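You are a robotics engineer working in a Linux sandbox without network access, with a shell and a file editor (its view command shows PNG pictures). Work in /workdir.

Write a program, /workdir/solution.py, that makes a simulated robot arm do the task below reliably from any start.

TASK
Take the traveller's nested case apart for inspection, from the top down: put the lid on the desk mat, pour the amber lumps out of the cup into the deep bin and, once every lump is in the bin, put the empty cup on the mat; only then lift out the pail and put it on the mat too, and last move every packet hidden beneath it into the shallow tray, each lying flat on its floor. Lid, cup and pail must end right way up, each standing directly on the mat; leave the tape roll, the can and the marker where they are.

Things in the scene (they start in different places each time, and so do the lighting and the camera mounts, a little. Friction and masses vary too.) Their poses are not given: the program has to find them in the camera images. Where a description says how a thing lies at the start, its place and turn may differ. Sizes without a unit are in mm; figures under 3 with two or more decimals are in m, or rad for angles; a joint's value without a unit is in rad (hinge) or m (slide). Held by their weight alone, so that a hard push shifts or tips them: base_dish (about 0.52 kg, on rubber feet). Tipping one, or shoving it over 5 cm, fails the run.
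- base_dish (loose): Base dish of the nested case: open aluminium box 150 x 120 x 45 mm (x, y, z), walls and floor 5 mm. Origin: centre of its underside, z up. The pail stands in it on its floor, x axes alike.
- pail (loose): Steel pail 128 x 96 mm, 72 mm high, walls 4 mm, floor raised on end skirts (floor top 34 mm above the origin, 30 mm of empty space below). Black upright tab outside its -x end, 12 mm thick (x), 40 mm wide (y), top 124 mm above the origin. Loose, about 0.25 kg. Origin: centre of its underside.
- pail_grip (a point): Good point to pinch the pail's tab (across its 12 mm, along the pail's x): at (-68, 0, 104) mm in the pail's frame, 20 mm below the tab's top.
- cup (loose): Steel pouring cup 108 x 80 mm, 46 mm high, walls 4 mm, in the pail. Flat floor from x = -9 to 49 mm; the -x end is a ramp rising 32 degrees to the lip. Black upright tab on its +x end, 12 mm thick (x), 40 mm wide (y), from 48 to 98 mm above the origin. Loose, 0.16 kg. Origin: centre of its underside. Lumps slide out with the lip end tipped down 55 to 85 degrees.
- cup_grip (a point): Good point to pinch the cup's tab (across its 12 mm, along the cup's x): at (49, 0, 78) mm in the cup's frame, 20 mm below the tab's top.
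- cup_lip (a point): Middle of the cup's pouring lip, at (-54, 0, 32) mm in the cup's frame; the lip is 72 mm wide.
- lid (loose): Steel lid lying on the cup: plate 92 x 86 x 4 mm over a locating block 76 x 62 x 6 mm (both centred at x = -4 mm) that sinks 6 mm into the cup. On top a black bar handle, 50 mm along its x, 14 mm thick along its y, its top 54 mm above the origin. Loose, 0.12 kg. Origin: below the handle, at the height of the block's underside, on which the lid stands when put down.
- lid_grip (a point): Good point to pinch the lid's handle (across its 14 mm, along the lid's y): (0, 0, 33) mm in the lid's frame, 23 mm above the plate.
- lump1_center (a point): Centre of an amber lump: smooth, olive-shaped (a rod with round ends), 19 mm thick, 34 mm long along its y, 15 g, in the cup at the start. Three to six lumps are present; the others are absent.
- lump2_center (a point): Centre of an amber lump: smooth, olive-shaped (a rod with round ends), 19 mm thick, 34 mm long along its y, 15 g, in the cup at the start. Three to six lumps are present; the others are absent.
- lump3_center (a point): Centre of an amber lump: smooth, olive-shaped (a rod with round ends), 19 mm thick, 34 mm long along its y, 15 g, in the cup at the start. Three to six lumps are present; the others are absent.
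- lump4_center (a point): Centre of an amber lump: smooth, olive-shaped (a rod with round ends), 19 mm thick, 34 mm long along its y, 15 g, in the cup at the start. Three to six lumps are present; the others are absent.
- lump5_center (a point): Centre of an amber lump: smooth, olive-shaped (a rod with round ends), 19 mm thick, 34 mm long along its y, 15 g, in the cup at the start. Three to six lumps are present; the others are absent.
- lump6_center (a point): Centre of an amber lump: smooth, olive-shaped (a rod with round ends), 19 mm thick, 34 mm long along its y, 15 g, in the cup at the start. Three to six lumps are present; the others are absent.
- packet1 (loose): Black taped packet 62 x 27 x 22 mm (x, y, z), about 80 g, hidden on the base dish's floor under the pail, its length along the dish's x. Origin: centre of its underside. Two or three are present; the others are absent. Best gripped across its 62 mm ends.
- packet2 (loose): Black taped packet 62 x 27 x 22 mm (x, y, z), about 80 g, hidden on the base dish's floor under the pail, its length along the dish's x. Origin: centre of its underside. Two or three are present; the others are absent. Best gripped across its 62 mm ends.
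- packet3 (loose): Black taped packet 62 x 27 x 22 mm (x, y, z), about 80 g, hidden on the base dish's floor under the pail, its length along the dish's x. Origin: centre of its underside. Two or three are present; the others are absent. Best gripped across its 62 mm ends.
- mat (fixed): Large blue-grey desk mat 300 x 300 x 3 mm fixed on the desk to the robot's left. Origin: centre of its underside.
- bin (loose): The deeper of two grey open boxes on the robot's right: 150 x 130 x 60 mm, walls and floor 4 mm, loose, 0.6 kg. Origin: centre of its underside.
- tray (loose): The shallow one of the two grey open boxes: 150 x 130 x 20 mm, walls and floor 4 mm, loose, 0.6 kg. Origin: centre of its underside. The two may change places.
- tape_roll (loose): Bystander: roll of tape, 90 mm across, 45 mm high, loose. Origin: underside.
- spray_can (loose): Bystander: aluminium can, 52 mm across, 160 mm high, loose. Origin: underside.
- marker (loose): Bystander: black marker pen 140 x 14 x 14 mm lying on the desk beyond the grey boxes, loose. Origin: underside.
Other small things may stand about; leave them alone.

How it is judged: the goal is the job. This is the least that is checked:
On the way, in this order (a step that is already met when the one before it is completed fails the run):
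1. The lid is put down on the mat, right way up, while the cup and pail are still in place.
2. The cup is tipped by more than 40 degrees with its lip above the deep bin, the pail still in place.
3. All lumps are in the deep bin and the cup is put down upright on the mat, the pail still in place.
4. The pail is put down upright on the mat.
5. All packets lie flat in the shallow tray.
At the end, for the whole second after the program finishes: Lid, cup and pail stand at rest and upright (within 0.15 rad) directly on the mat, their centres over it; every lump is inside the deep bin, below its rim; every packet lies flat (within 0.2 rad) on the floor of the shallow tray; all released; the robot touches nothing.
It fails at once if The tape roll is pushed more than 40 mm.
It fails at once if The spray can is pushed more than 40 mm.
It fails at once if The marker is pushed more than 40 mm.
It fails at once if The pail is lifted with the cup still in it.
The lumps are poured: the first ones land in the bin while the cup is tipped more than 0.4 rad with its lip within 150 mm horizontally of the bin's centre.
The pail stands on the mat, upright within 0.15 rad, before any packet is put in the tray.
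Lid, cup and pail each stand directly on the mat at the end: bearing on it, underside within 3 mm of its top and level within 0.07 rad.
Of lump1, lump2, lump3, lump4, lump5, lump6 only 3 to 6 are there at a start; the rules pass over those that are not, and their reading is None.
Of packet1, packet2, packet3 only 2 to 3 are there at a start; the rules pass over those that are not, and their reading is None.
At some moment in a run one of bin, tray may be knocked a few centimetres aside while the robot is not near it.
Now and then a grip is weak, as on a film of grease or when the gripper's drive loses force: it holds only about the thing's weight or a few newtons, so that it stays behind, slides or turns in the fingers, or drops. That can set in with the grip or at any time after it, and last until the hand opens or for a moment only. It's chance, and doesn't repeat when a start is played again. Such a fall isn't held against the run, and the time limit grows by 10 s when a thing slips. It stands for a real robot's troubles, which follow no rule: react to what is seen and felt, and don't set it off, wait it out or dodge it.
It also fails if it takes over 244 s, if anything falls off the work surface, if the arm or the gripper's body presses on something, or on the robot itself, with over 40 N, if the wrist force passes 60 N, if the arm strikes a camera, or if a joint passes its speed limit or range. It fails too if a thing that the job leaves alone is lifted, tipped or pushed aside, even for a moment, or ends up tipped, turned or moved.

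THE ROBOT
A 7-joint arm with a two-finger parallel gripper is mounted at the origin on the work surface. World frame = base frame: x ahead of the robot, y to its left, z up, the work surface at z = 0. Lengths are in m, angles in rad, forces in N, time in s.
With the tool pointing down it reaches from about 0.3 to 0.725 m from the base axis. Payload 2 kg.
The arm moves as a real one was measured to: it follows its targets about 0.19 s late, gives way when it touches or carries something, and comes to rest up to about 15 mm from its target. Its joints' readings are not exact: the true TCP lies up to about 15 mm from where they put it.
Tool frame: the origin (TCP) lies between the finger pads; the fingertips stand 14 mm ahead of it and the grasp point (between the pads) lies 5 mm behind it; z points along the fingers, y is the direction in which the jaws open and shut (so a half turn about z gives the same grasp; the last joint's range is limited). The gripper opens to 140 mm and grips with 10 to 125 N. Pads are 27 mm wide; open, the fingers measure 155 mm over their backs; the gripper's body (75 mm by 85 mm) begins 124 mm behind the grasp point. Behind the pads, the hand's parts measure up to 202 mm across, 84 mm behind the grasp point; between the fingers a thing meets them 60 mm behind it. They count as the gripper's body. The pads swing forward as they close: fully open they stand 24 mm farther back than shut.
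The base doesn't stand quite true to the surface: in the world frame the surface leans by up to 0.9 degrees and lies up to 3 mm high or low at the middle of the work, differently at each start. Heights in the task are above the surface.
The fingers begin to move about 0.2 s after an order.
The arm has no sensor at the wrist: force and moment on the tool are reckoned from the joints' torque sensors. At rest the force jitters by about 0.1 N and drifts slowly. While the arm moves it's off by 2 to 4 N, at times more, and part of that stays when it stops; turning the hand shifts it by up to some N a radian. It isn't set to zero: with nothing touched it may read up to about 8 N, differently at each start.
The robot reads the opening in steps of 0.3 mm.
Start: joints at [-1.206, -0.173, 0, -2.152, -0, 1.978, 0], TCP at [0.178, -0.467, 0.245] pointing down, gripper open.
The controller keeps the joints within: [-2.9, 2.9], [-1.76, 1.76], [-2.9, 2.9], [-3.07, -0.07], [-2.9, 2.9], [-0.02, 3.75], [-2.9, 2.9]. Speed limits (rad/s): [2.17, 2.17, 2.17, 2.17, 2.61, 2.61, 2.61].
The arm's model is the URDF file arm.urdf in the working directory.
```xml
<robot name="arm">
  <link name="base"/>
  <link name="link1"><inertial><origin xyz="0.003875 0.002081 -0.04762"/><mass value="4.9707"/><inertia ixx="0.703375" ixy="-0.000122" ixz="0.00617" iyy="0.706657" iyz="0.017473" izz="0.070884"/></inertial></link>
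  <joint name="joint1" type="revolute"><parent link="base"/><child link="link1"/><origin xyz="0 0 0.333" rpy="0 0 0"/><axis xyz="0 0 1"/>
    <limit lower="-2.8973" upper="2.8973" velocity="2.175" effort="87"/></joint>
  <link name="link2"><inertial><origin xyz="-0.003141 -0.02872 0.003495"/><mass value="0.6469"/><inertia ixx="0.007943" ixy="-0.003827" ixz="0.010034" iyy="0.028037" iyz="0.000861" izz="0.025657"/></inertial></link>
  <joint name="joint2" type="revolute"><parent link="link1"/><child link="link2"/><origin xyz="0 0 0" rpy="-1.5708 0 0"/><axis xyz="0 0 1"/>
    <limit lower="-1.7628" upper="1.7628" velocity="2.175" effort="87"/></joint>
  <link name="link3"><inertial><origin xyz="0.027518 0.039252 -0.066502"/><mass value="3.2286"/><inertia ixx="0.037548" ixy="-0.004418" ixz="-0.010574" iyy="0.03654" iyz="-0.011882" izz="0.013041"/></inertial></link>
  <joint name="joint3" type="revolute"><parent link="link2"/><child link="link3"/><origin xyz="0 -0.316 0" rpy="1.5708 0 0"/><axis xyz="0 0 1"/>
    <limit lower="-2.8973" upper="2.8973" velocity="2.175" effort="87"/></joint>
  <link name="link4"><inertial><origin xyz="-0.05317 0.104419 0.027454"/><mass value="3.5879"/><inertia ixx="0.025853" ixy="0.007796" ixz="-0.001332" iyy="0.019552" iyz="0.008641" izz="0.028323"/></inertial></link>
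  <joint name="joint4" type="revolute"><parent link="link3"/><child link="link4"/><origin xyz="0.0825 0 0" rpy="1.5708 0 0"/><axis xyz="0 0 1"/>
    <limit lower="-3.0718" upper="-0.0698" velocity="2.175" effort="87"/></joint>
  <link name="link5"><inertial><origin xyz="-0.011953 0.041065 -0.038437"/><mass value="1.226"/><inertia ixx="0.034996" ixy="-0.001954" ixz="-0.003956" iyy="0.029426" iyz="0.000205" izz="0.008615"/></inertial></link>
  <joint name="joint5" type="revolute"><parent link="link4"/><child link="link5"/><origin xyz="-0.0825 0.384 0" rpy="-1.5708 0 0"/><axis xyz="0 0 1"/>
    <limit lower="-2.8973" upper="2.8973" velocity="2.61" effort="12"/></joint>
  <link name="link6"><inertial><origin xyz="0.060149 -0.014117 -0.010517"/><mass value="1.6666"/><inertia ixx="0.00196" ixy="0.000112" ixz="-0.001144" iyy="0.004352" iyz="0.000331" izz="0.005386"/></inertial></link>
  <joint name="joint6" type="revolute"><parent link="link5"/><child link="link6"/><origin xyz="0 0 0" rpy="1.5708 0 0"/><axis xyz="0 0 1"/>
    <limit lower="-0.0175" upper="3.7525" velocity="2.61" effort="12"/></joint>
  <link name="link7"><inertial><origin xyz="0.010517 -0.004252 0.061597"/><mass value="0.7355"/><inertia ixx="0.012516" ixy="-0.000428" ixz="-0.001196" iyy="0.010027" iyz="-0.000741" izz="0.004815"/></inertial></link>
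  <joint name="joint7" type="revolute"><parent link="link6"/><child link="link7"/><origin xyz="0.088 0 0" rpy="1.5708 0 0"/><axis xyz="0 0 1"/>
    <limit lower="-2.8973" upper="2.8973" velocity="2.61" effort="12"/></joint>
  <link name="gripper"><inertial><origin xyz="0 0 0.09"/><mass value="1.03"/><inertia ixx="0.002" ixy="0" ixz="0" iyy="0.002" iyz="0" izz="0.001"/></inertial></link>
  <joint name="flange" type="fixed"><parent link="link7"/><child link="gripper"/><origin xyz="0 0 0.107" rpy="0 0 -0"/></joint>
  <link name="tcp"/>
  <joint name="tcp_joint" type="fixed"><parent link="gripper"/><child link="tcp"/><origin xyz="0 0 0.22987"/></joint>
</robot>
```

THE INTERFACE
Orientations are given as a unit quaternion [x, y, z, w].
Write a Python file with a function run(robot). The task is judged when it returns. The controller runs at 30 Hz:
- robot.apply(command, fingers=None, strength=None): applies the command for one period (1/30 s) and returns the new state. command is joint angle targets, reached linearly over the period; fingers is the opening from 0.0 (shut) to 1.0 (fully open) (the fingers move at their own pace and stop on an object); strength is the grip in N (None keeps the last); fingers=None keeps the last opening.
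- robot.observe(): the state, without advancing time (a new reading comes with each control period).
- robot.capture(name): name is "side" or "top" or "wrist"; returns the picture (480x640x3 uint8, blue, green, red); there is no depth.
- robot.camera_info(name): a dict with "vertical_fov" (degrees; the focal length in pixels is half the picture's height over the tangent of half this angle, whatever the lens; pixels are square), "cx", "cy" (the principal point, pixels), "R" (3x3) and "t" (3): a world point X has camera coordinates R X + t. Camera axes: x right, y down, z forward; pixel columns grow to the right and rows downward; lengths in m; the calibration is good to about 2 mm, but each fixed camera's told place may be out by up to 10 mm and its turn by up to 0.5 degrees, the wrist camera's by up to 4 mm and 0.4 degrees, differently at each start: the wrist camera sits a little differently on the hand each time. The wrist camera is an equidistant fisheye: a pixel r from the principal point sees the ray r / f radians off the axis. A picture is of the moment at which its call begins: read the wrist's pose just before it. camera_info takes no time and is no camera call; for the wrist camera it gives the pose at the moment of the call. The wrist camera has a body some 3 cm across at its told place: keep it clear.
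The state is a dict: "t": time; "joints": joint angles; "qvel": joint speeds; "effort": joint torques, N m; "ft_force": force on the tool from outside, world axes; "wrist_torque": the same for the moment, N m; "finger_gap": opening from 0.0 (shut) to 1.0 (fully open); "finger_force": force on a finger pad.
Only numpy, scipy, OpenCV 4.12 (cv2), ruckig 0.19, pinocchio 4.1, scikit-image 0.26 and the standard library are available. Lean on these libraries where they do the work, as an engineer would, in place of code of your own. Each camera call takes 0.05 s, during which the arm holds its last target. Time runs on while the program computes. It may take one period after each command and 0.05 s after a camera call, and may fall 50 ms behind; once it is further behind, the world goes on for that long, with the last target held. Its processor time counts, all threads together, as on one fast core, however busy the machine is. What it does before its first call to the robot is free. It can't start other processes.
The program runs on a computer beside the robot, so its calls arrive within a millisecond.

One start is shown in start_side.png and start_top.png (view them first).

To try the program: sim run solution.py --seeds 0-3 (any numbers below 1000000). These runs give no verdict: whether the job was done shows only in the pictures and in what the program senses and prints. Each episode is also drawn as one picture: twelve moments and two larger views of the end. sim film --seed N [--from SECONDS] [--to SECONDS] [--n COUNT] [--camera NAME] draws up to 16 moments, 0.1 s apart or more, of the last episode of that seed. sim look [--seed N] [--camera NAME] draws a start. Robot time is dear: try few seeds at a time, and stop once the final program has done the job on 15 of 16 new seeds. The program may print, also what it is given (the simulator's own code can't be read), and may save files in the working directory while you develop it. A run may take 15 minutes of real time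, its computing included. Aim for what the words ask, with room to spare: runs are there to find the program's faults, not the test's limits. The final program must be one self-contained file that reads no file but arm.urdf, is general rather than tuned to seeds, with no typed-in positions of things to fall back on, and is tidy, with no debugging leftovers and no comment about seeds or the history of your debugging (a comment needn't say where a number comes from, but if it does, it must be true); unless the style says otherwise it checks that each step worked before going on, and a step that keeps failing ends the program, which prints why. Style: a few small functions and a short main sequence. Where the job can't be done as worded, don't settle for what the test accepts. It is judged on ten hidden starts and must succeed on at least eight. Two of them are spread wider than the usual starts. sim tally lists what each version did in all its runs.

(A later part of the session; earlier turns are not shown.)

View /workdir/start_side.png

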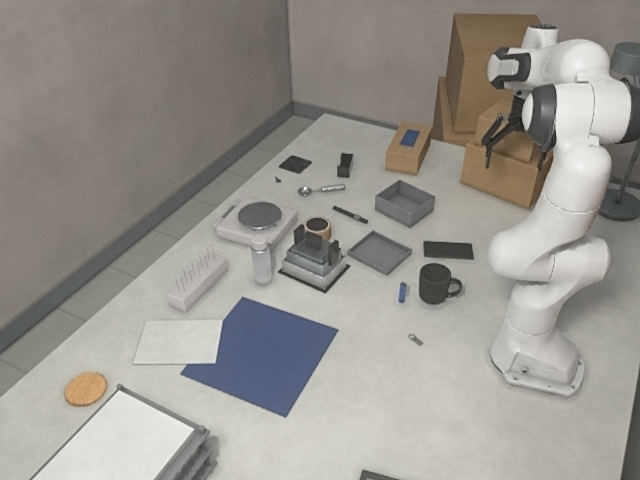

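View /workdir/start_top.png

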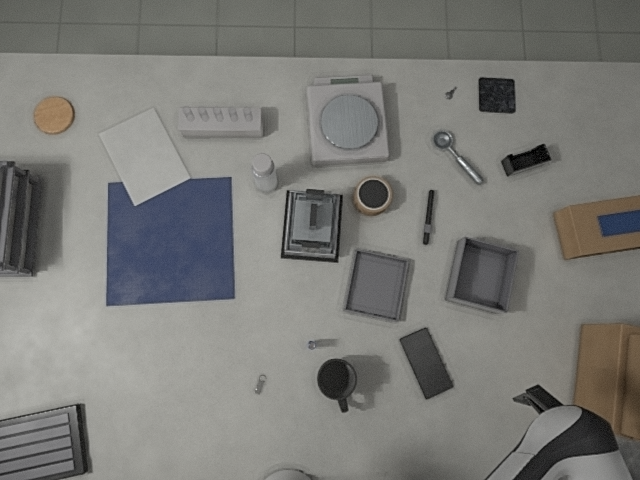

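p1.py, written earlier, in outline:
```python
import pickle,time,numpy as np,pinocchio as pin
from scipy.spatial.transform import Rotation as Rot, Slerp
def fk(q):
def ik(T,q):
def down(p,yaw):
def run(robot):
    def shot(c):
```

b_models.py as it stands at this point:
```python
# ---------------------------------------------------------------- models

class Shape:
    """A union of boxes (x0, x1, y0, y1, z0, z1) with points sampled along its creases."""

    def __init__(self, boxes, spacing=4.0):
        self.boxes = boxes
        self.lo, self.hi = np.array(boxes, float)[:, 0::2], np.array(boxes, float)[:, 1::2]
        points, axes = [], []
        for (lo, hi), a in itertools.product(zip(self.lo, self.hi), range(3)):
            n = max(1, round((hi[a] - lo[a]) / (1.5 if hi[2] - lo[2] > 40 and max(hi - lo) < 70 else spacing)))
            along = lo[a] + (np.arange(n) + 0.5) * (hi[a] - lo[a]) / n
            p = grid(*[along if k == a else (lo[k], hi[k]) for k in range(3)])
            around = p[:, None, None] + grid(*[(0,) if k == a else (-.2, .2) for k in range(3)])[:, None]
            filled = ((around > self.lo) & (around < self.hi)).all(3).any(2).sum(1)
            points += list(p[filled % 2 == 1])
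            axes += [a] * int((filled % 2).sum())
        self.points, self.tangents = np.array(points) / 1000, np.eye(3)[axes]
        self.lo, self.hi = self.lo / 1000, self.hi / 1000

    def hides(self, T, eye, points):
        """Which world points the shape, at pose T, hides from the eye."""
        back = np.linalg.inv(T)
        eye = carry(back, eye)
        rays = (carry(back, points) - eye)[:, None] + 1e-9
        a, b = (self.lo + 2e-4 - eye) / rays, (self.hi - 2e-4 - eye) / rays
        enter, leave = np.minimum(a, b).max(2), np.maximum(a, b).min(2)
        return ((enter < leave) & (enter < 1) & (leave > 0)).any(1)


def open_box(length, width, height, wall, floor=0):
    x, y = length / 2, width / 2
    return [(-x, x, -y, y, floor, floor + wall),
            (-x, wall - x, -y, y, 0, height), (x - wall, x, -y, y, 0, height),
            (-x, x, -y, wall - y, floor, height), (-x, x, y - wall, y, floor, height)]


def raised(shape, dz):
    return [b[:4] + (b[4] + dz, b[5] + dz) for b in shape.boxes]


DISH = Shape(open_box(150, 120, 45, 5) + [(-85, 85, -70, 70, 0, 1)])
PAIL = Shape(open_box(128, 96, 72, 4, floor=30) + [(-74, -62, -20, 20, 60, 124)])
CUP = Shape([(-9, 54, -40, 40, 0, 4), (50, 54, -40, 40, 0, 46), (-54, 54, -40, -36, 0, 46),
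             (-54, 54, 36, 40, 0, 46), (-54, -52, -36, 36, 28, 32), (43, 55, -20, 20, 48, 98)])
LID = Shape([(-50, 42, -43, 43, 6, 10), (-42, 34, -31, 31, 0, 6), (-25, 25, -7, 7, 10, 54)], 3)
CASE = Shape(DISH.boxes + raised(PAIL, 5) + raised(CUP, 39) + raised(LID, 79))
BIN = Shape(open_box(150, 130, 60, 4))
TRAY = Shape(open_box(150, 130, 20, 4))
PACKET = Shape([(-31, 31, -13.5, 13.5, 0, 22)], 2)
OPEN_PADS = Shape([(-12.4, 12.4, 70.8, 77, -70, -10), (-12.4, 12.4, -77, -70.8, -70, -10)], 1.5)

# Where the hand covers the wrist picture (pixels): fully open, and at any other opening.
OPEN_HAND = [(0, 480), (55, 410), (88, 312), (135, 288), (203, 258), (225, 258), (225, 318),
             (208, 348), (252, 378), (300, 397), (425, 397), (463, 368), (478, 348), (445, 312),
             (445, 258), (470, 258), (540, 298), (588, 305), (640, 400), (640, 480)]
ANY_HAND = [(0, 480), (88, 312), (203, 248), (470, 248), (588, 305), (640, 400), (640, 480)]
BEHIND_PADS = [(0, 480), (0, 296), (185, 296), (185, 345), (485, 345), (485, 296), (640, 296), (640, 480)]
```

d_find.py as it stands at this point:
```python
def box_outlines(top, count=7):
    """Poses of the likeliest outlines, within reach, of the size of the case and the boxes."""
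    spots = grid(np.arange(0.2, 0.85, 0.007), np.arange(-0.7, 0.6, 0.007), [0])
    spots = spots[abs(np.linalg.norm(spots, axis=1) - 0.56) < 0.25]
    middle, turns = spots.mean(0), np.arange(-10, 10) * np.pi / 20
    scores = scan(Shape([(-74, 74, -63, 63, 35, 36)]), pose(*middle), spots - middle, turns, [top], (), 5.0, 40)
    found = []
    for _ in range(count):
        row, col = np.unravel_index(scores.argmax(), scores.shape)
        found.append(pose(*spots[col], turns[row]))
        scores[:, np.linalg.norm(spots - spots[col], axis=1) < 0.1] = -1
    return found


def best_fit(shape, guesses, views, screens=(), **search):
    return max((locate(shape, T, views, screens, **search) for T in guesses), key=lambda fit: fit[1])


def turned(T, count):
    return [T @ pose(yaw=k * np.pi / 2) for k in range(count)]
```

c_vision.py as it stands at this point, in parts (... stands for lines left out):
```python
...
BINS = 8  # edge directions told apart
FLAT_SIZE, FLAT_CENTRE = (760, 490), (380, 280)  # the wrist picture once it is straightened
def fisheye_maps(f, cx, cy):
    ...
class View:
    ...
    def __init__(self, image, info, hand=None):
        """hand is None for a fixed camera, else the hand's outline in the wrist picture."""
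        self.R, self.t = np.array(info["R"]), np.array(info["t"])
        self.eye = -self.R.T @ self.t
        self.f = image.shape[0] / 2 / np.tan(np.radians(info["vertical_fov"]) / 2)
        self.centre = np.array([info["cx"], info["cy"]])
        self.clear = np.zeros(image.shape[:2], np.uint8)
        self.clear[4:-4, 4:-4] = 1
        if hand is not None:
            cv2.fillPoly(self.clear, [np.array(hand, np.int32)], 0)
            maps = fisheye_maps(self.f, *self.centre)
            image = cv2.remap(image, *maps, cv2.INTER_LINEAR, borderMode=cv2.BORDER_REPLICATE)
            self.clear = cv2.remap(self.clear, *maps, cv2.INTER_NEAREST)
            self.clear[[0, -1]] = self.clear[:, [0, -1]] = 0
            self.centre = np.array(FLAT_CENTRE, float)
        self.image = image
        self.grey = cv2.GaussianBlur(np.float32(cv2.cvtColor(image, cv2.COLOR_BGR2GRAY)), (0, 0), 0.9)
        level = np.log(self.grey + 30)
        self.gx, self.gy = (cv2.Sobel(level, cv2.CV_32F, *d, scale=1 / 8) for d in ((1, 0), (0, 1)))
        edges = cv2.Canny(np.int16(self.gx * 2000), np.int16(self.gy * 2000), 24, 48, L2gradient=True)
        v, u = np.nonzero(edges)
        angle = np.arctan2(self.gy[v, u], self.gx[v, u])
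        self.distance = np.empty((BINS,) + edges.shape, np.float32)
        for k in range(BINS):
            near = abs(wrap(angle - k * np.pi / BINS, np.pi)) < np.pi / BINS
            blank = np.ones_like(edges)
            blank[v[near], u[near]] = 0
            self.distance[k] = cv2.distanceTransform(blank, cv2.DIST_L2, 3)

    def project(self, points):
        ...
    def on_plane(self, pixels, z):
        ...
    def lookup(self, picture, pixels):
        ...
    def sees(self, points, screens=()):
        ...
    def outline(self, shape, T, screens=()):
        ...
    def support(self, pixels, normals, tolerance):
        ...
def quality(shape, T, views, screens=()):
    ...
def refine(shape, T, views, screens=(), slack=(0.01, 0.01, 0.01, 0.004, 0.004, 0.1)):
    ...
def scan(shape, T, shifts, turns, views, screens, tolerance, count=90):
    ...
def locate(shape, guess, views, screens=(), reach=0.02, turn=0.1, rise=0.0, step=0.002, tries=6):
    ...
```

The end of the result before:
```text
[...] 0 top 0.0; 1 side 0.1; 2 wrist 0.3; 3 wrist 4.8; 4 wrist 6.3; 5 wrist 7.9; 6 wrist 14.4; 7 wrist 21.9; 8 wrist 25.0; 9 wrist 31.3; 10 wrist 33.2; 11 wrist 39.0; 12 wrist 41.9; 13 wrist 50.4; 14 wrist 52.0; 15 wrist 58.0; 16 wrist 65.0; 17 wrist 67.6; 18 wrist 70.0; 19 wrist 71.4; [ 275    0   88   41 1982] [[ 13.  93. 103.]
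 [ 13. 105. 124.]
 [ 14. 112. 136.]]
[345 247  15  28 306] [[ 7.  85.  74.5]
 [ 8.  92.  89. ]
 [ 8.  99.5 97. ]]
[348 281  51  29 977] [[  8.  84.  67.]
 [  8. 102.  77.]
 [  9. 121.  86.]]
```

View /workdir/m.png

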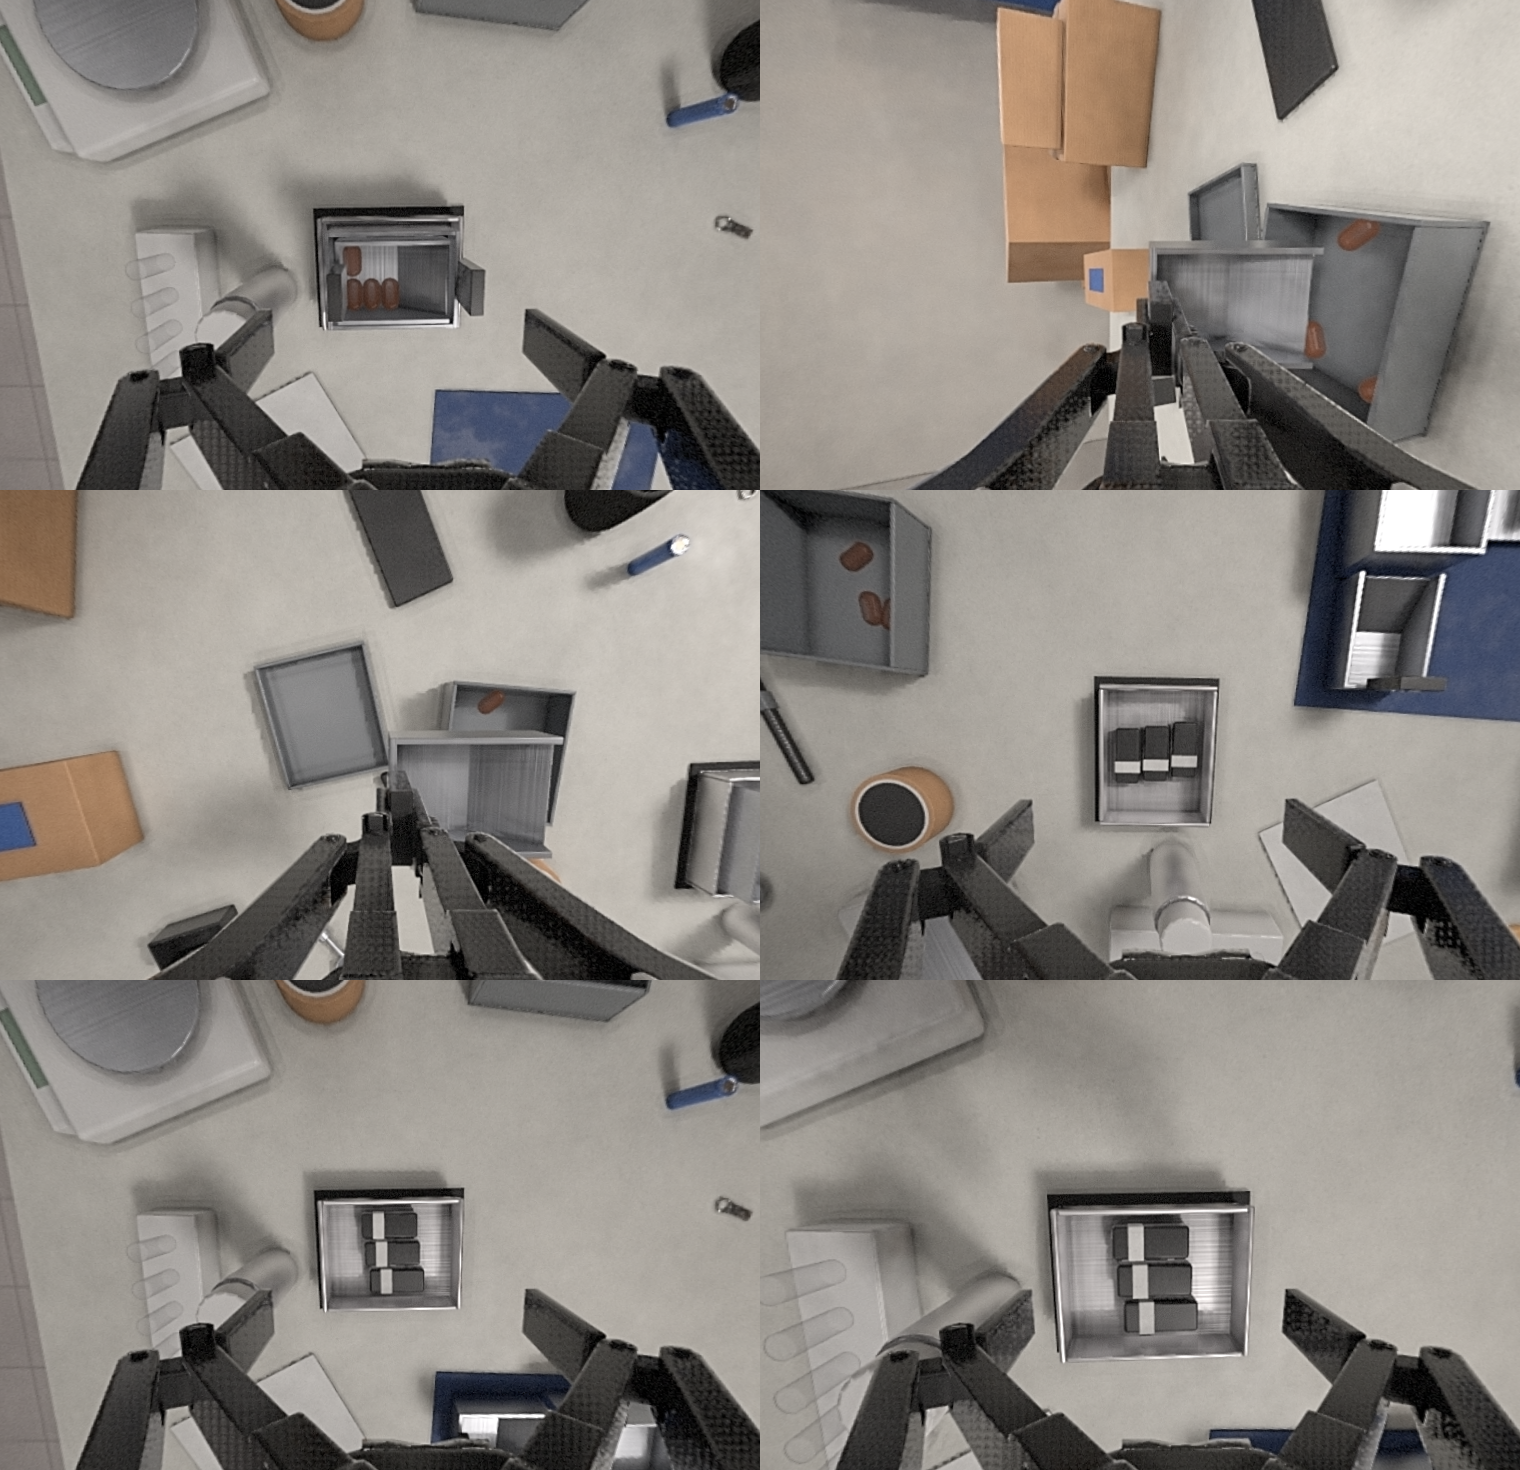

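```bash
cd /workdir; cat > t6.py <<'E'
exec(open('ld.py').read())
L,V=views_of('r1750941',np.array([-.0028,.0004,.0011]))
def ortho(v,T,z,R=80):
    g=np.arange(-R*4,R*4)/4000;P=np.stack([*np.meshgrid(g,-g),np.full((len(g),)*2,z/1000)],-1)
    im=cv2.remap(v.image,np.float32(v.project(carry(T,P))),None,cv2.INTER_CUBIC)
    for k in range(0,R*8,40):
        for j in range(0,R*8,40): cv2.circle(im,(k,j),3 if k==j==R*4 else 1,(0,0,255),-1)
    return im
Tc,q=locate(CUP,pose(.5344,.3342,.009),[V[13]],reach=.004);print(show(Tc),q)
D,q=locate(DISH,pose(.667,.102,.002),V[17:20],reach=.006,rise=.008);print(show(D),q)
sheet([ortho(V[13],Tc,46),ortho(V[13],Tc,32),ortho(V[8],pose(.6666,.103,.042),46),ortho(V[19],D,27),ortho(V[17],D,1,100)[80:-80,:640],ortho(V[18],D,1,100)[:640,160:]])
top,side=V[:2]
E
python t6.py
```

View /workdir/m.png

```text
(535.8 333.8 9.5 yaw 0.020 tilt 0.003) 0.5514528
(667.3 104.6 0.9 yaw 0.007 tilt 0.004) 0.6414675
```

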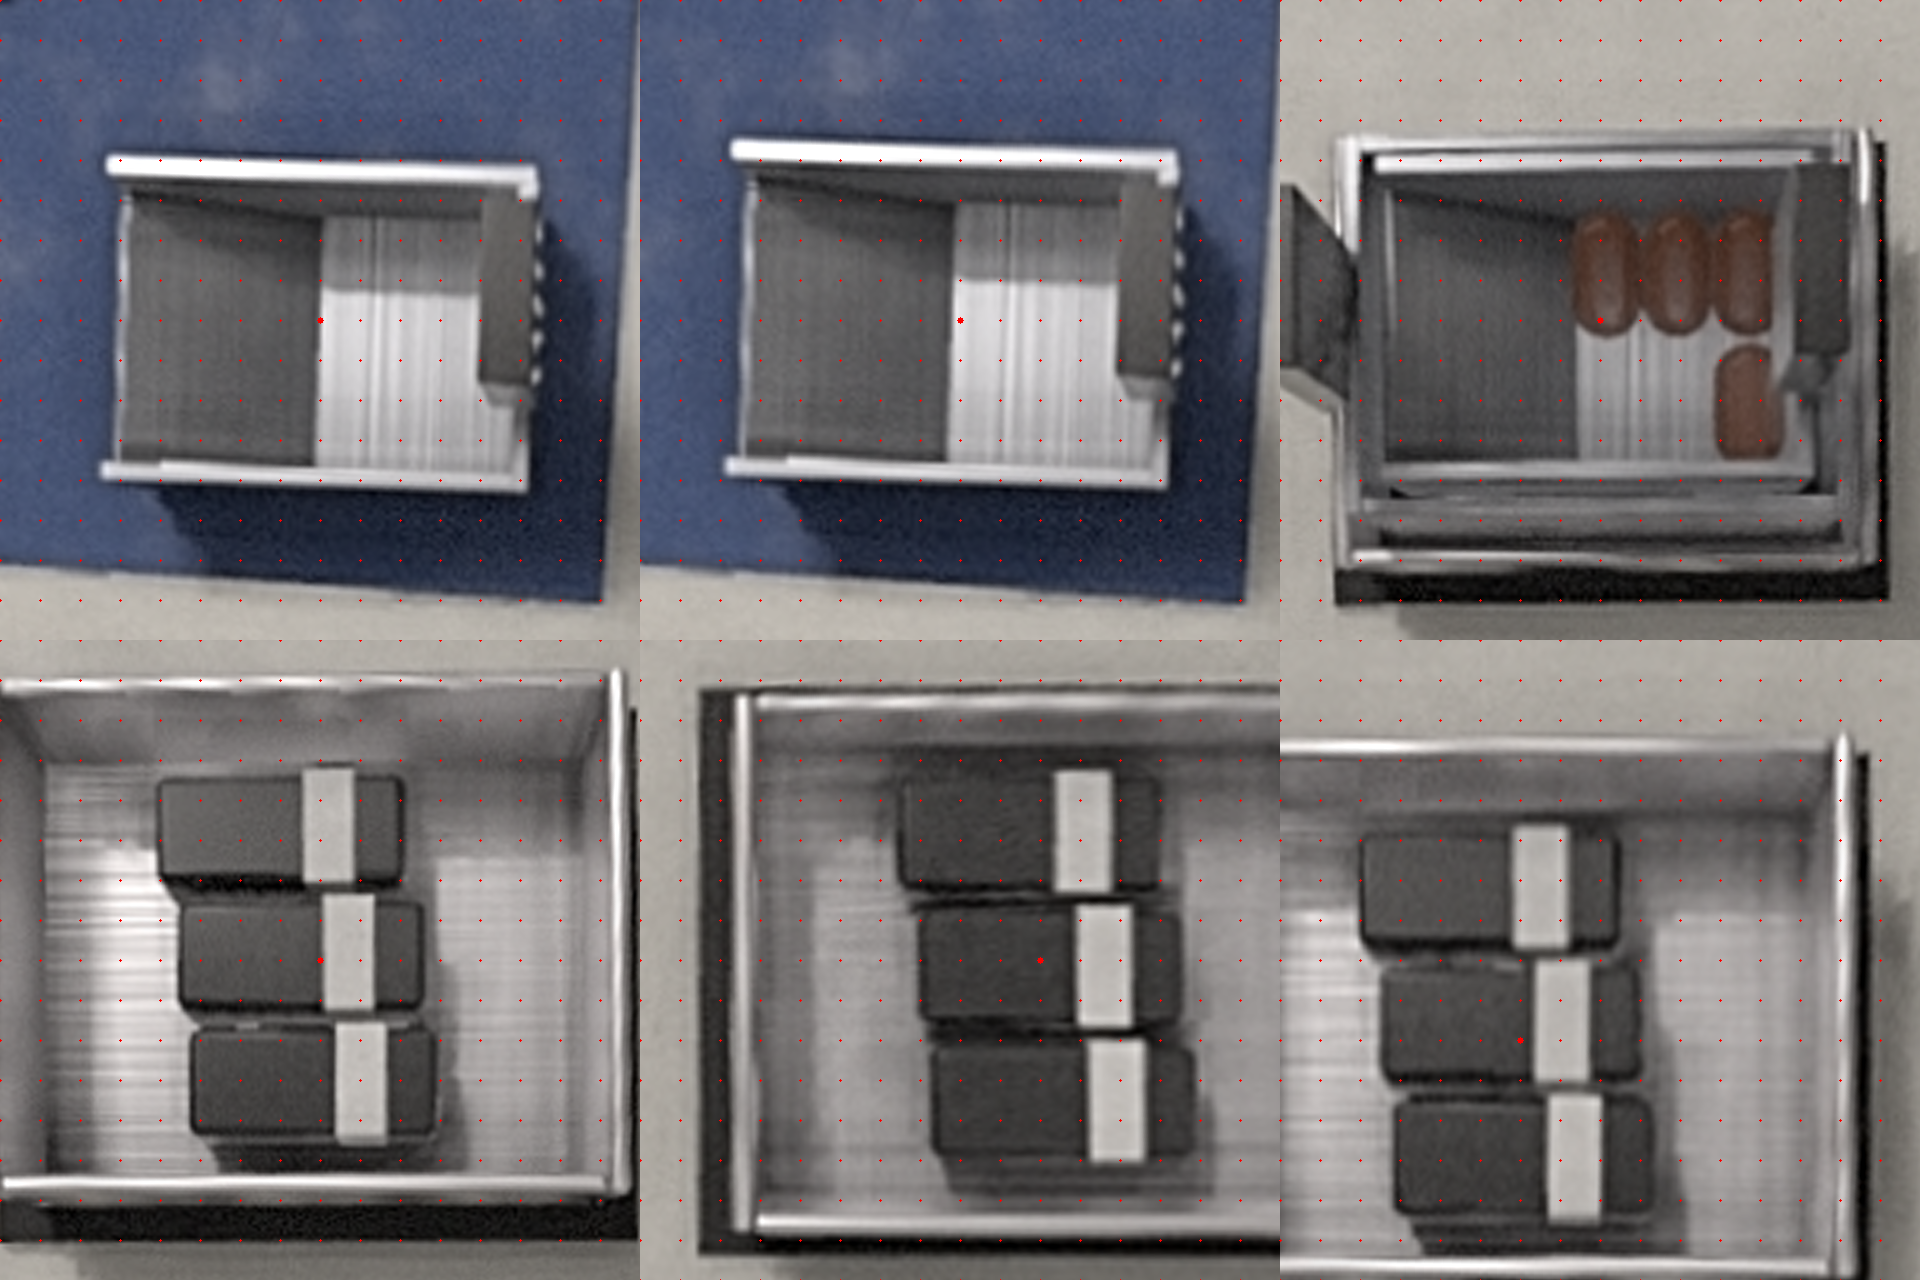

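```bash
cd /workdir; cat > b_models.py <<'E'
# ---------------------------------------------------------------- models

class Shape:
    """Boxes (x0, x1, y0, y1, z0, z1) with points along their creases, denser on the handles."""

    def __init__(self, boxes, handles=(), spacing=4.0):
        self.boxes, self.handles = list(boxes), list(handles)
        corners = np.array(self.boxes + self.handles, float)
        self.lo, self.hi = corners[:, 0::2], corners[:, 1::2]
        points, axes = [], []
        for k, a in itertools.product(range(len(corners)), range(3)):
            lo, hi = self.lo[k], self.hi[k]
            step = spacing if k < len(self.boxes) else max(0.6, (hi[a] - lo[a]) / 40)
            along = np.linspace(lo[a], hi[a], 2 * int(np.ceil((hi[a] - lo[a]) / step)) + 1)[1::2]
            p = grid(*[along if i == a else (lo[i], hi[i]) for i in range(3)])
            around = p[:, None, None] + grid(*[(0,) if i == a else (-0.2, 0.2) for i in range(3)])[:, None]
            crease = ((around > self.lo) & (around < self.hi)).all(3).any(2).sum(1) % 2 == 1
            points += list(p[crease])
            axes += [a] * crease.sum()
        self.points, self.tangents = np.array(points) / 1000, np.eye(3)[axes]
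        self.lo, self.hi = self.lo / 1000, self.hi / 1000
        self.corners = np.vstack([grid(*zip(lo, hi)) for lo, hi in zip(self.lo, self.hi)])

    def hides(self, T, eye, points):
        """Which world points the shape, at pose T, hides from the eye."""
        back = np.linalg.inv(T)
        eye = transform(back, eye)
        rays = (transform(back, points) - eye)[:, None] + 1e-9
        a, b = (self.lo + 2e-4 - eye) / rays, (self.hi - 2e-4 - eye) / rays
        enter, leave = np.minimum(a, b).max(2), np.maximum(a, b).min(2)
        return ((enter < leave) & (enter < 1) & (leave > 0)).any(1)


def open_box(length, width, height, wall, floor=0):
    x, y = length / 2, width / 2
    return [(-x, x, -y, y, floor, floor + wall),
            (-x, wall - x, -y, y, 0, height), (x - wall, x, -y, y, 0, height),
            (-x, x, -y, wall - y, floor, height), (-x, x, y - wall, y, floor, height)]


def stacked(heights):
    """One shape out of several, each raised by its height in m."""
    def lifted(kind):
        return [np.add(box, (0, 0, 0, 0, 1000 * z, 1000 * z))
                for shape, z in heights.items() for box in getattr(shape, kind)]
    return Shape(lifted("boxes"), lifted("handles"))


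DISH = Shape(open_box(150, 120, 45, 5) + [(-85, 85, -70, 70, 0, 1)])
PAIL = Shape(open_box(128, 96, 72, 4, floor=30), [(-74, -62, -20, 20, 60, 124)])
CUP = Shape([(-3, 54, -40, 40, 0, 4), (50, 54, -40, 40, 0, 46), (-54, 54, -40, -36, 0, 46),
             (-54, 54, 36, 40, 0, 46), (-54, -52, -36, 36, 31, 32)], [(43, 55, -20, 20, 48, 98)])
LID = Shape([(-50, 42, -43, 43, 6, 10), (-42, 34, -31, 31, 0, 6)], [(-25, 25, -7, 7, 10, 54)], 2)
NESTING = {DISH: 0.0, PAIL: 0.005, CUP: 0.039, LID: 0.079}
CASE = stacked(NESTING)
BIN = Shape(open_box(150, 130, 60, 4))
TRAY = Shape(open_box(150, 130, 20, 4))
OUTLINE = Shape([(-74, 74, -63, 63, 35, 36)])  # about the rim of the dish, the bin or the tray
PACKET = Shape([(-31, 31, -13.5, 13.5, 0, 22)], [(5.3, 18.2, -14, 14, 21.7, 22.3)], 1.5)
OPEN_PADS = Shape([(-12.4, 12.4, 70.8, 77, -70, -10), (-12.4, 12.4, -77, -70.8, -70, -10)], spacing=1.5)

# What the hand covers in the wrist picture, in pixels: wide open, at any opening, pads aside.
OPEN_HAND = [(0, 480), (55, 410), (88, 312), (135, 288), (203, 258), (225, 258), (225, 318),
             (208, 348), (252, 378), (300, 397), (425, 397), (463, 368), (478, 348), (445, 312),
             (445, 258), (470, 258), (540, 298), (588, 305), (640, 400), (640, 480)]
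ANY_HAND = [(0, 480), (88, 312), (203, 248), (470, 248), (588, 305), (640, 400), (640, 480)]
BEHIND_PADS = [(0, 480), (0, 296), (185, 296), (185, 345), (485, 345), (485, 296), (640, 296), (640, 480)]


E
sed -i 's/\bcarry(/transform(/g' a_head.py c_vision.py; sed -i 's/Shape(\[(-74, 74, -63, 63, 35, 36)\])/OUTLINE/' d_find.py
cat > t7.py <<'E'
exec(open('ld.py').read())
L,V=views_of('r1750941',np.array([-.0028,.0004,.0011]))
C,q=locate(CASE,pose(.661,.116),V[3:5],reach=.033,step=.003,rise=.016,turn=.05,tries=3);print(show(C),q)
print(locate(CASE,pose(.661,.116,0,np.pi),V[3:5],reach=.033,step=.003,rise=.016,turn=.05,tries=3)[1])
ims=[]
for s,k,r in((LID,5,(CUP,PAIL,DISH)),(CUP,8,(PAIL,DISH)),(PAIL,14,(DISH,))):
    sc=[(a,C@pose(z=NESTING[a])) for a in r]
    T,q=locate(s,C@pose(z=NESTING[s]),[V[k]],sc,reach=.01);print(show(T@pose(z=-NESTING[s])),q);ims.append(draw(V[k],[(s,T)],sc))
for vs in ([V[17]],[V[18]],[V[19]],V[17:20]):
  it=[]
  for y in(-.032,0,.032):
    T,q=locate(PACKET,C@pose(0,y,.005),vs,[(DISH,C)],reach=.014,tries=3);print(show(T),q);it.append((PACKET,T))
  if len(vs)==1: ims.append(draw(vs[0],it))
sheet(ims)
# can
def can_support(view,spots,tol):
    a=np.linspace(0,2*np.pi,16,endpoint=False);ring=np.c_[np.cos(a),np.sin(a),0*a]
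    to=spots-view.eye*(1,1,0);across=np.cross(to,(0,0,1));across/=np.linalg.norm(across,axis=1)[:,None]
    zs=np.linspace(.01,.12,8)[:,None]*(0,0,1)
    P=np.concatenate([spots[:,None]+.019*ring+(0,0,.16)]+[spots[:,None]+s*.026*across[:,None]+zs for s in(-1,1)],1)
    Tn=np.vstack([np.cross(ring,(0,0,1)),np.tile((0,0,1),(16,1))])
    px=view.project(P);al=view.project(P+1e-3*Tn)-px
    return view.support(px.reshape(-1,2),(al[...,::-1]*(1,-1)).reshape(-1,2),tol).reshape(len(spots),-1).mean(1)
ims=[]
for p in sorted(glob.glob('d/start*')):
    d=pickle.load(open(p,'rb'));top=View(*d['top']);side=View(*d['side'])
    xs,ys=np.arange(.25,.95,.003),np.arange(-.55,.65,.003);sp=grid(xs,ys,[0]);t=time.time()
    a,b=(np.float32(can_support(v,sp,2.5)).reshape(len(xs),-1) for v in(top,side))
    s=a*cv2.dilate(b,np.ones((15,15)));i=s.argmax();far=np.linalg.norm(sp-sp[i],axis=1)>.05
    print(sp[i],'%.2f %.2f second %.2f'%(a.flat[i],s.max(),s.ravel()[far].max()),round(time.time()-t,1))
    c=top.project(sp[i]+(0,0,.16));im=top.image.copy();cv2.circle(im,tuple(int(x) for x in c),9,(0,0,255));ims.append(cv2.getRectSubPix(im,(200,200),tuple(c)))
sheet(ims,9,'m2.png')
E
python t7.py
```

View /workdir/m.png

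View /workdir/m2.png

```text
(667.0 103.7 2.2 yaw 0.003 tilt 0.009) 0.5279228
0.4129882
(663.9 102.5 6.3 yaw 0.003 tilt 0.010) 0.74676555
(666.2 106.7 6.1 yaw -0.035 tilt 0.009) 0.60633016
(662.9 107.3 -2.4 yaw 0.029 tilt 0.009) 0.6679593
(667.3 70.9 14.7 yaw 0.016 tilt 0.008) 0.7069608
(664.4 101.7 13.6 yaw 0.031 tilt 0.009) 0.6968174
(658.2 132.3 19.5 yaw 0.024 tilt 0.009) 0.6572441
(668.7 71.0 14.4 yaw 0.031 tilt 0.010) 0.6481481
(665.6 105.5 6.2 yaw -0.044 tilt 0.009) 0.73456293
(660.4 136.4 9.1 yaw -0.039 tilt 0.010) 0.6968479
(665.9 74.1 10.6 yaw 0.017 tilt 0.008) 0.65962505
(662.6 106.7 8.9 yaw -0.022 tilt 0.009) 0.7022192
(657.3 137.5 7.1 yaw 0.030 tilt 0.009) 0.7367474
(668.5 71.3 11.5 yaw 0.021 tilt 0.009) 0.5722875
(665.5 103.4 9.0 yaw -0.017 tilt 0.010) 0.55881155
(660.2 134.4 11.3 yaw -0.001 tilt 0.010) 0.5525807
[0.79 0.14 0.  ] 0.70 0.51 second 0.20 3.3
[0.763 0.095 0.   ] 0.61 0.50 second 0.24 1.9
[0.79  0.077 0.   ] 0.68 0.40 second 0.14 2.7
[0.772 0.065 0.   ] 0.68 0.40 second 0.22 2.3
[0.784 0.104 0.   ] 0.76 0.53 second 0.20 1.7
[0.772 0.104 0.   ] 0.64 0.46 second 0.17 1.6
[0.787 0.062 0.   ] 0.48 0.31 second 0.14 1.9
[0.787 0.119 0.   ] 0.74 0.49 second 0.19 2.1
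[0.781 0.113 0.   ] 0.74 0.44 second 0.22 1.9
[0.784 0.071 0.   ] 0.60 0.41 second 0.22 2.3
[0.769 0.065 0.   ] 0.74 0.48 second 0.16 2.5
[0.775 0.047 0.   ] 0.63 0.42 second 0.17 2.3
[0.787 0.038 0.   ] 0.77 0.61 second 0.24 1.7
[0.79  0.101 0.   ] 0.59 0.36 second 0.28 2.0
[0.769 0.077 0.   ] 0.65 0.42 second 0.25 2.4
[0.775 0.116 0.   ] 0.68 0.57 second 0.18 1.8
[0.775 0.035 0.   ] 0.65 0.40 second 0.20 1.6
[0.745 0.071 0.   ] 0.57 0.38 second 0.26 2.0
```

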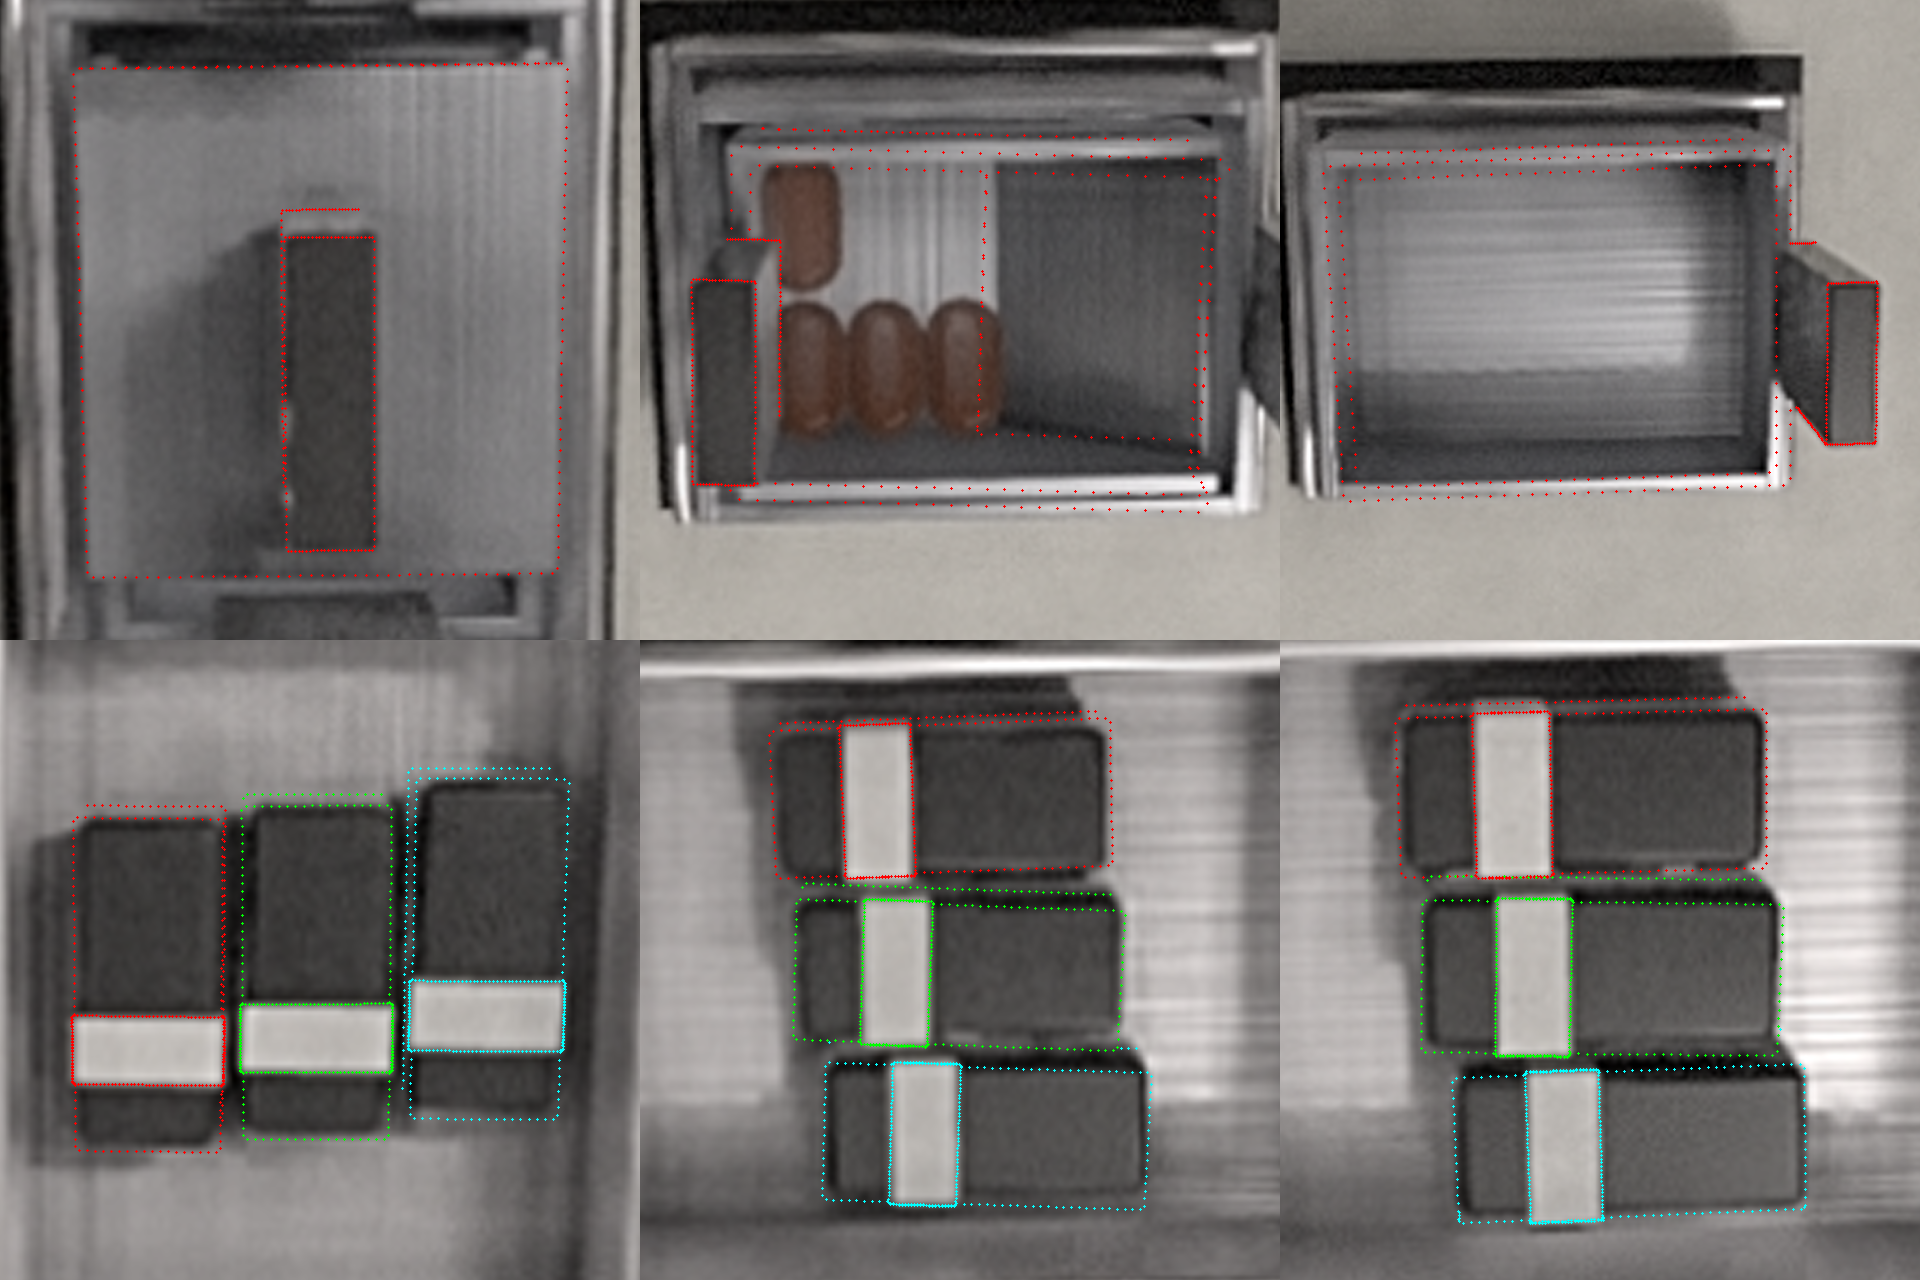

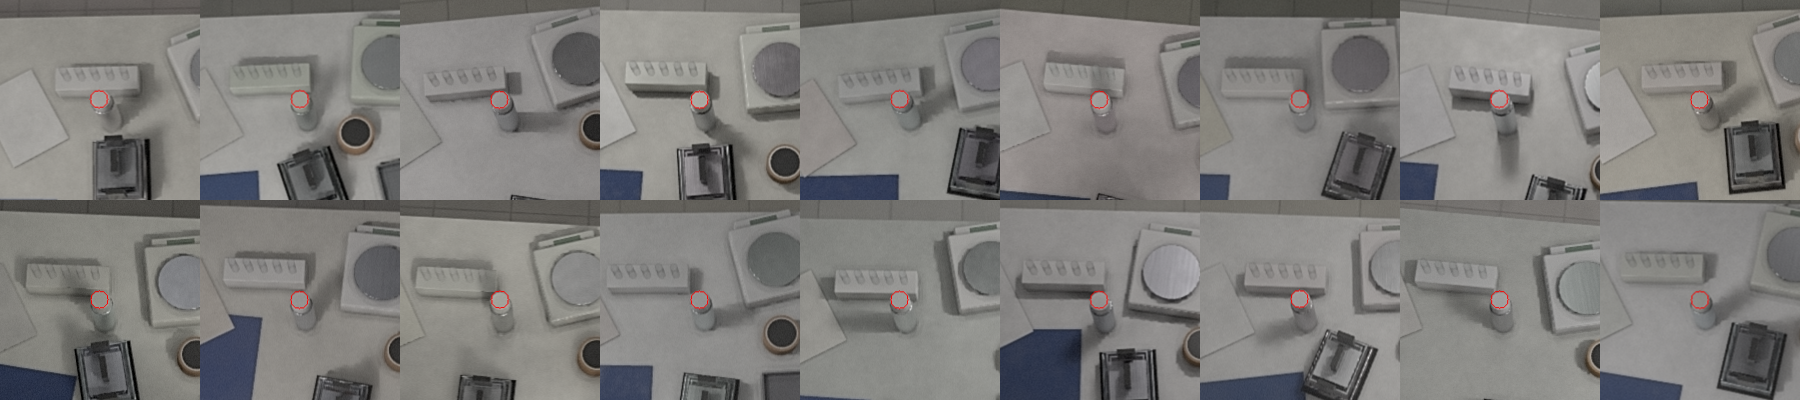

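```bash
cd /workdir; python - <<'E'
s=open('c_vision.py').read()
s=s.replace('(0, 0), 0.9)','(0, 0), SIG)').replace('''        level = np.log(self.grey + 30)
        self.gx, self.gy = (cv2.Sobel(level, cv2.CV_32F, *d, scale=1 / 8) for d in ((1, 0), (0, 1)))''','''        level = cv2.blur(self.grey, (15, 15)) + 30
        self.gx, self.gy = (cv2.Sobel(self.grey, cv2.CV_32F, *d, scale=1 / 8) / level for d in ((1, 0), (0, 1)))''')
s=s.replace('BINS = 8','SIG = 1.0\nBINS = 8')
open('c_vision.py','w').write(s)
s=open('b_models.py').read().replace('max(0.6, (hi[a] - lo[a]) / 40)','max(1.0, (hi[a] - lo[a]) / 25)');open('b_models.py','w').write(s)
E
cat > t8.py <<'E'
exec(open('ld.py').read())
from p1 import fk
def tv(im,i,q):
    H=fk(q);i=dict(i);i['t']=i['t']+i['R']@H[:3,3];i['R']=i['R']@H[:3,:3];return View(im,i,BEHIND_PADS)
vs=[tv(*d['wrist'],d['s']['joints']) for d in (pickle.load(open(p,'rb')) for p in sorted(glob.glob('d/start*')))]
for w in (12.4,12.8,13.2,13.5):
    sh=Shape([(-w,w,70,77,-70,-10),(-w,w,-77,-70,-70,-10)],spacing=1.5)
    R=np.array([np.r_[T[:3,3]*1000,q] for T,q in (locate(sh,np.eye(4),[v],reach=.007,turn=0,step=.001,tries=3) for v in vs)]);print(w,R.mean(0),R.std(0),R[0])
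for SIG in(.8,1.1,1.4):
  print('SIG',SIG)
  L,V=views_of('r1750941',np.array([-.0024,.0004,.0011]))
  C,q=locate(CASE,pose(.661,.116),V[3:5],reach=.033,step=.003,rise=.016,turn=.05,tries=3);print(show(C),q)
  print(locate(CASE,pose(.661,.116,0,np.pi),V[3:5],reach=.033,step=.003,rise=.016,turn=.05,tries=3)[1])
  for s,k,r in((LID,5,(CUP,PAIL,DISH)),(CUP,8,(PAIL,DISH)),(PAIL,14,(DISH,))):
    sc=[(a,C@pose(z=NESTING[a])) for a in r]
    T,q=locate(s,C@pose(z=NESTING[s]),[V[k]],sc,reach=.01);print(show(T@pose(z=-NESTING[s])),q)
  for vs in ([V[17]],[V[19]]):
   for y in(-.032,0,.032):
    T,q=locate(PACKET,C@pose(0,y,.005),vs,[(DISH,C)],reach=.014,tries=3);print('  ',show(T),q)
E
python t8.py
```

```text
12.4 [ 0.629   0.7718 -2.0299  0.7005] [1.6178 1.6947 1.4383 0.0683] [ 2.286  -0.2507 -3.1557  0.8028]
12.8 [ 0.8221  0.7515 -2.1649  0.6797] [1.7442 1.6794 1.367  0.07  ] [ 2.3251 -0.2762 -3.2283  0.7952]
13.2 [ 1.2127  0.7407 -2.1925  0.6029] [1.7306 1.767  1.4566 0.0569] [ 2.7893 -0.2569 -3.2093  0.703 ]
13.5 [ 1.6561  0.6228 -1.895   0.5378] [1.6282 1.8418 1.7323 0.0533] [ 3.2216 -0.255  -3.1955  0.6184]
SIG 0.8
(667.0 101.3 2.1 yaw 0.005 tilt 0.009) 0.53918064
0.45093843
(664.1 101.4 5.4 yaw 0.004 tilt 0.010) 0.8153011
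(662.8 107.7 1.7 yaw 0.008 tilt 0.008) 0.5735553
(662.8 104.0 -0.2 yaw 0.006 tilt 0.006) 0.58344626
   (668.5 70.4 9.8 yaw 0.015 tilt 0.009) 0.7544705
   (665.5 101.8 9.3 yaw 0.001 tilt 0.009) 0.64260185
   (660.8 134.1 7.5 yaw -0.045 tilt 0.009) 0.63171273
   (665.7 75.7 5.6 yaw -0.034 tilt 0.009) 0.6789307
   (662.5 107.2 6.9 yaw -0.022 tilt 0.009) 0.74492514
   (657.2 139.4 5.0 yaw -0.033 tilt 0.009) 0.67713624
SIG 1.1
(667.1 101.3 2.1 yaw 0.005 tilt 0.009) 0.50706726
0.43673423
(664.0 101.5 5.3 yaw 0.004 tilt 0.009) 0.78331333
(665.9 102.9 7.2 yaw 0.003 tilt 0.011) 0.6221862
(676.8 93.6 1.8 yaw 0.012 tilt 0.010) 0.5807418
   (668.7 70.3 9.1 yaw 0.012 tilt 0.009) 0.7213843
   (665.3 101.4 10.3 yaw 0.032 tilt 0.009) 0.67324525
   (661.0 134.4 6.5 yaw -0.042 tilt 0.009) 0.63263446
   (665.8 74.5 8.4 yaw 0.017 tilt 0.009) 0.6422887
   (662.5 107.3 6.7 yaw -0.024 tilt 0.008) 0.7741452
   (657.2 139.5 4.6 yaw -0.031 tilt 0.009) 0.6725131
SIG 1.4
(667.0 100.8 7.5 yaw 0.005 tilt 0.023) 0.52570164
0.40729696
(665.5 102.1 5.7 yaw 0.005 tilt 0.022) 0.7719258
(667.4 103.0 8.6 yaw 0.003 tilt 0.021) 0.56666493
(667.0 103.7 6.9 yaw 0.012 tilt 0.022) 0.6286372
   (668.8 70.5 10.9 yaw 0.016 tilt 0.023) 0.7060683
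   (666.1 101.8 7.9 yaw 0.034 tilt 0.023) 0.6979415
   (660.7 134.2 9.6 yaw -0.047 tilt 0.023) 0.57164115
   (666.1 76.4 5.3 yaw -0.048 tilt 0.023) 0.591903
   (663.1 107.3 7.5 yaw -0.027 tilt 0.023) 0.6837021
   (657.7 139.7 4.2 yaw -0.033 tilt 0.022) 0.6617138
```

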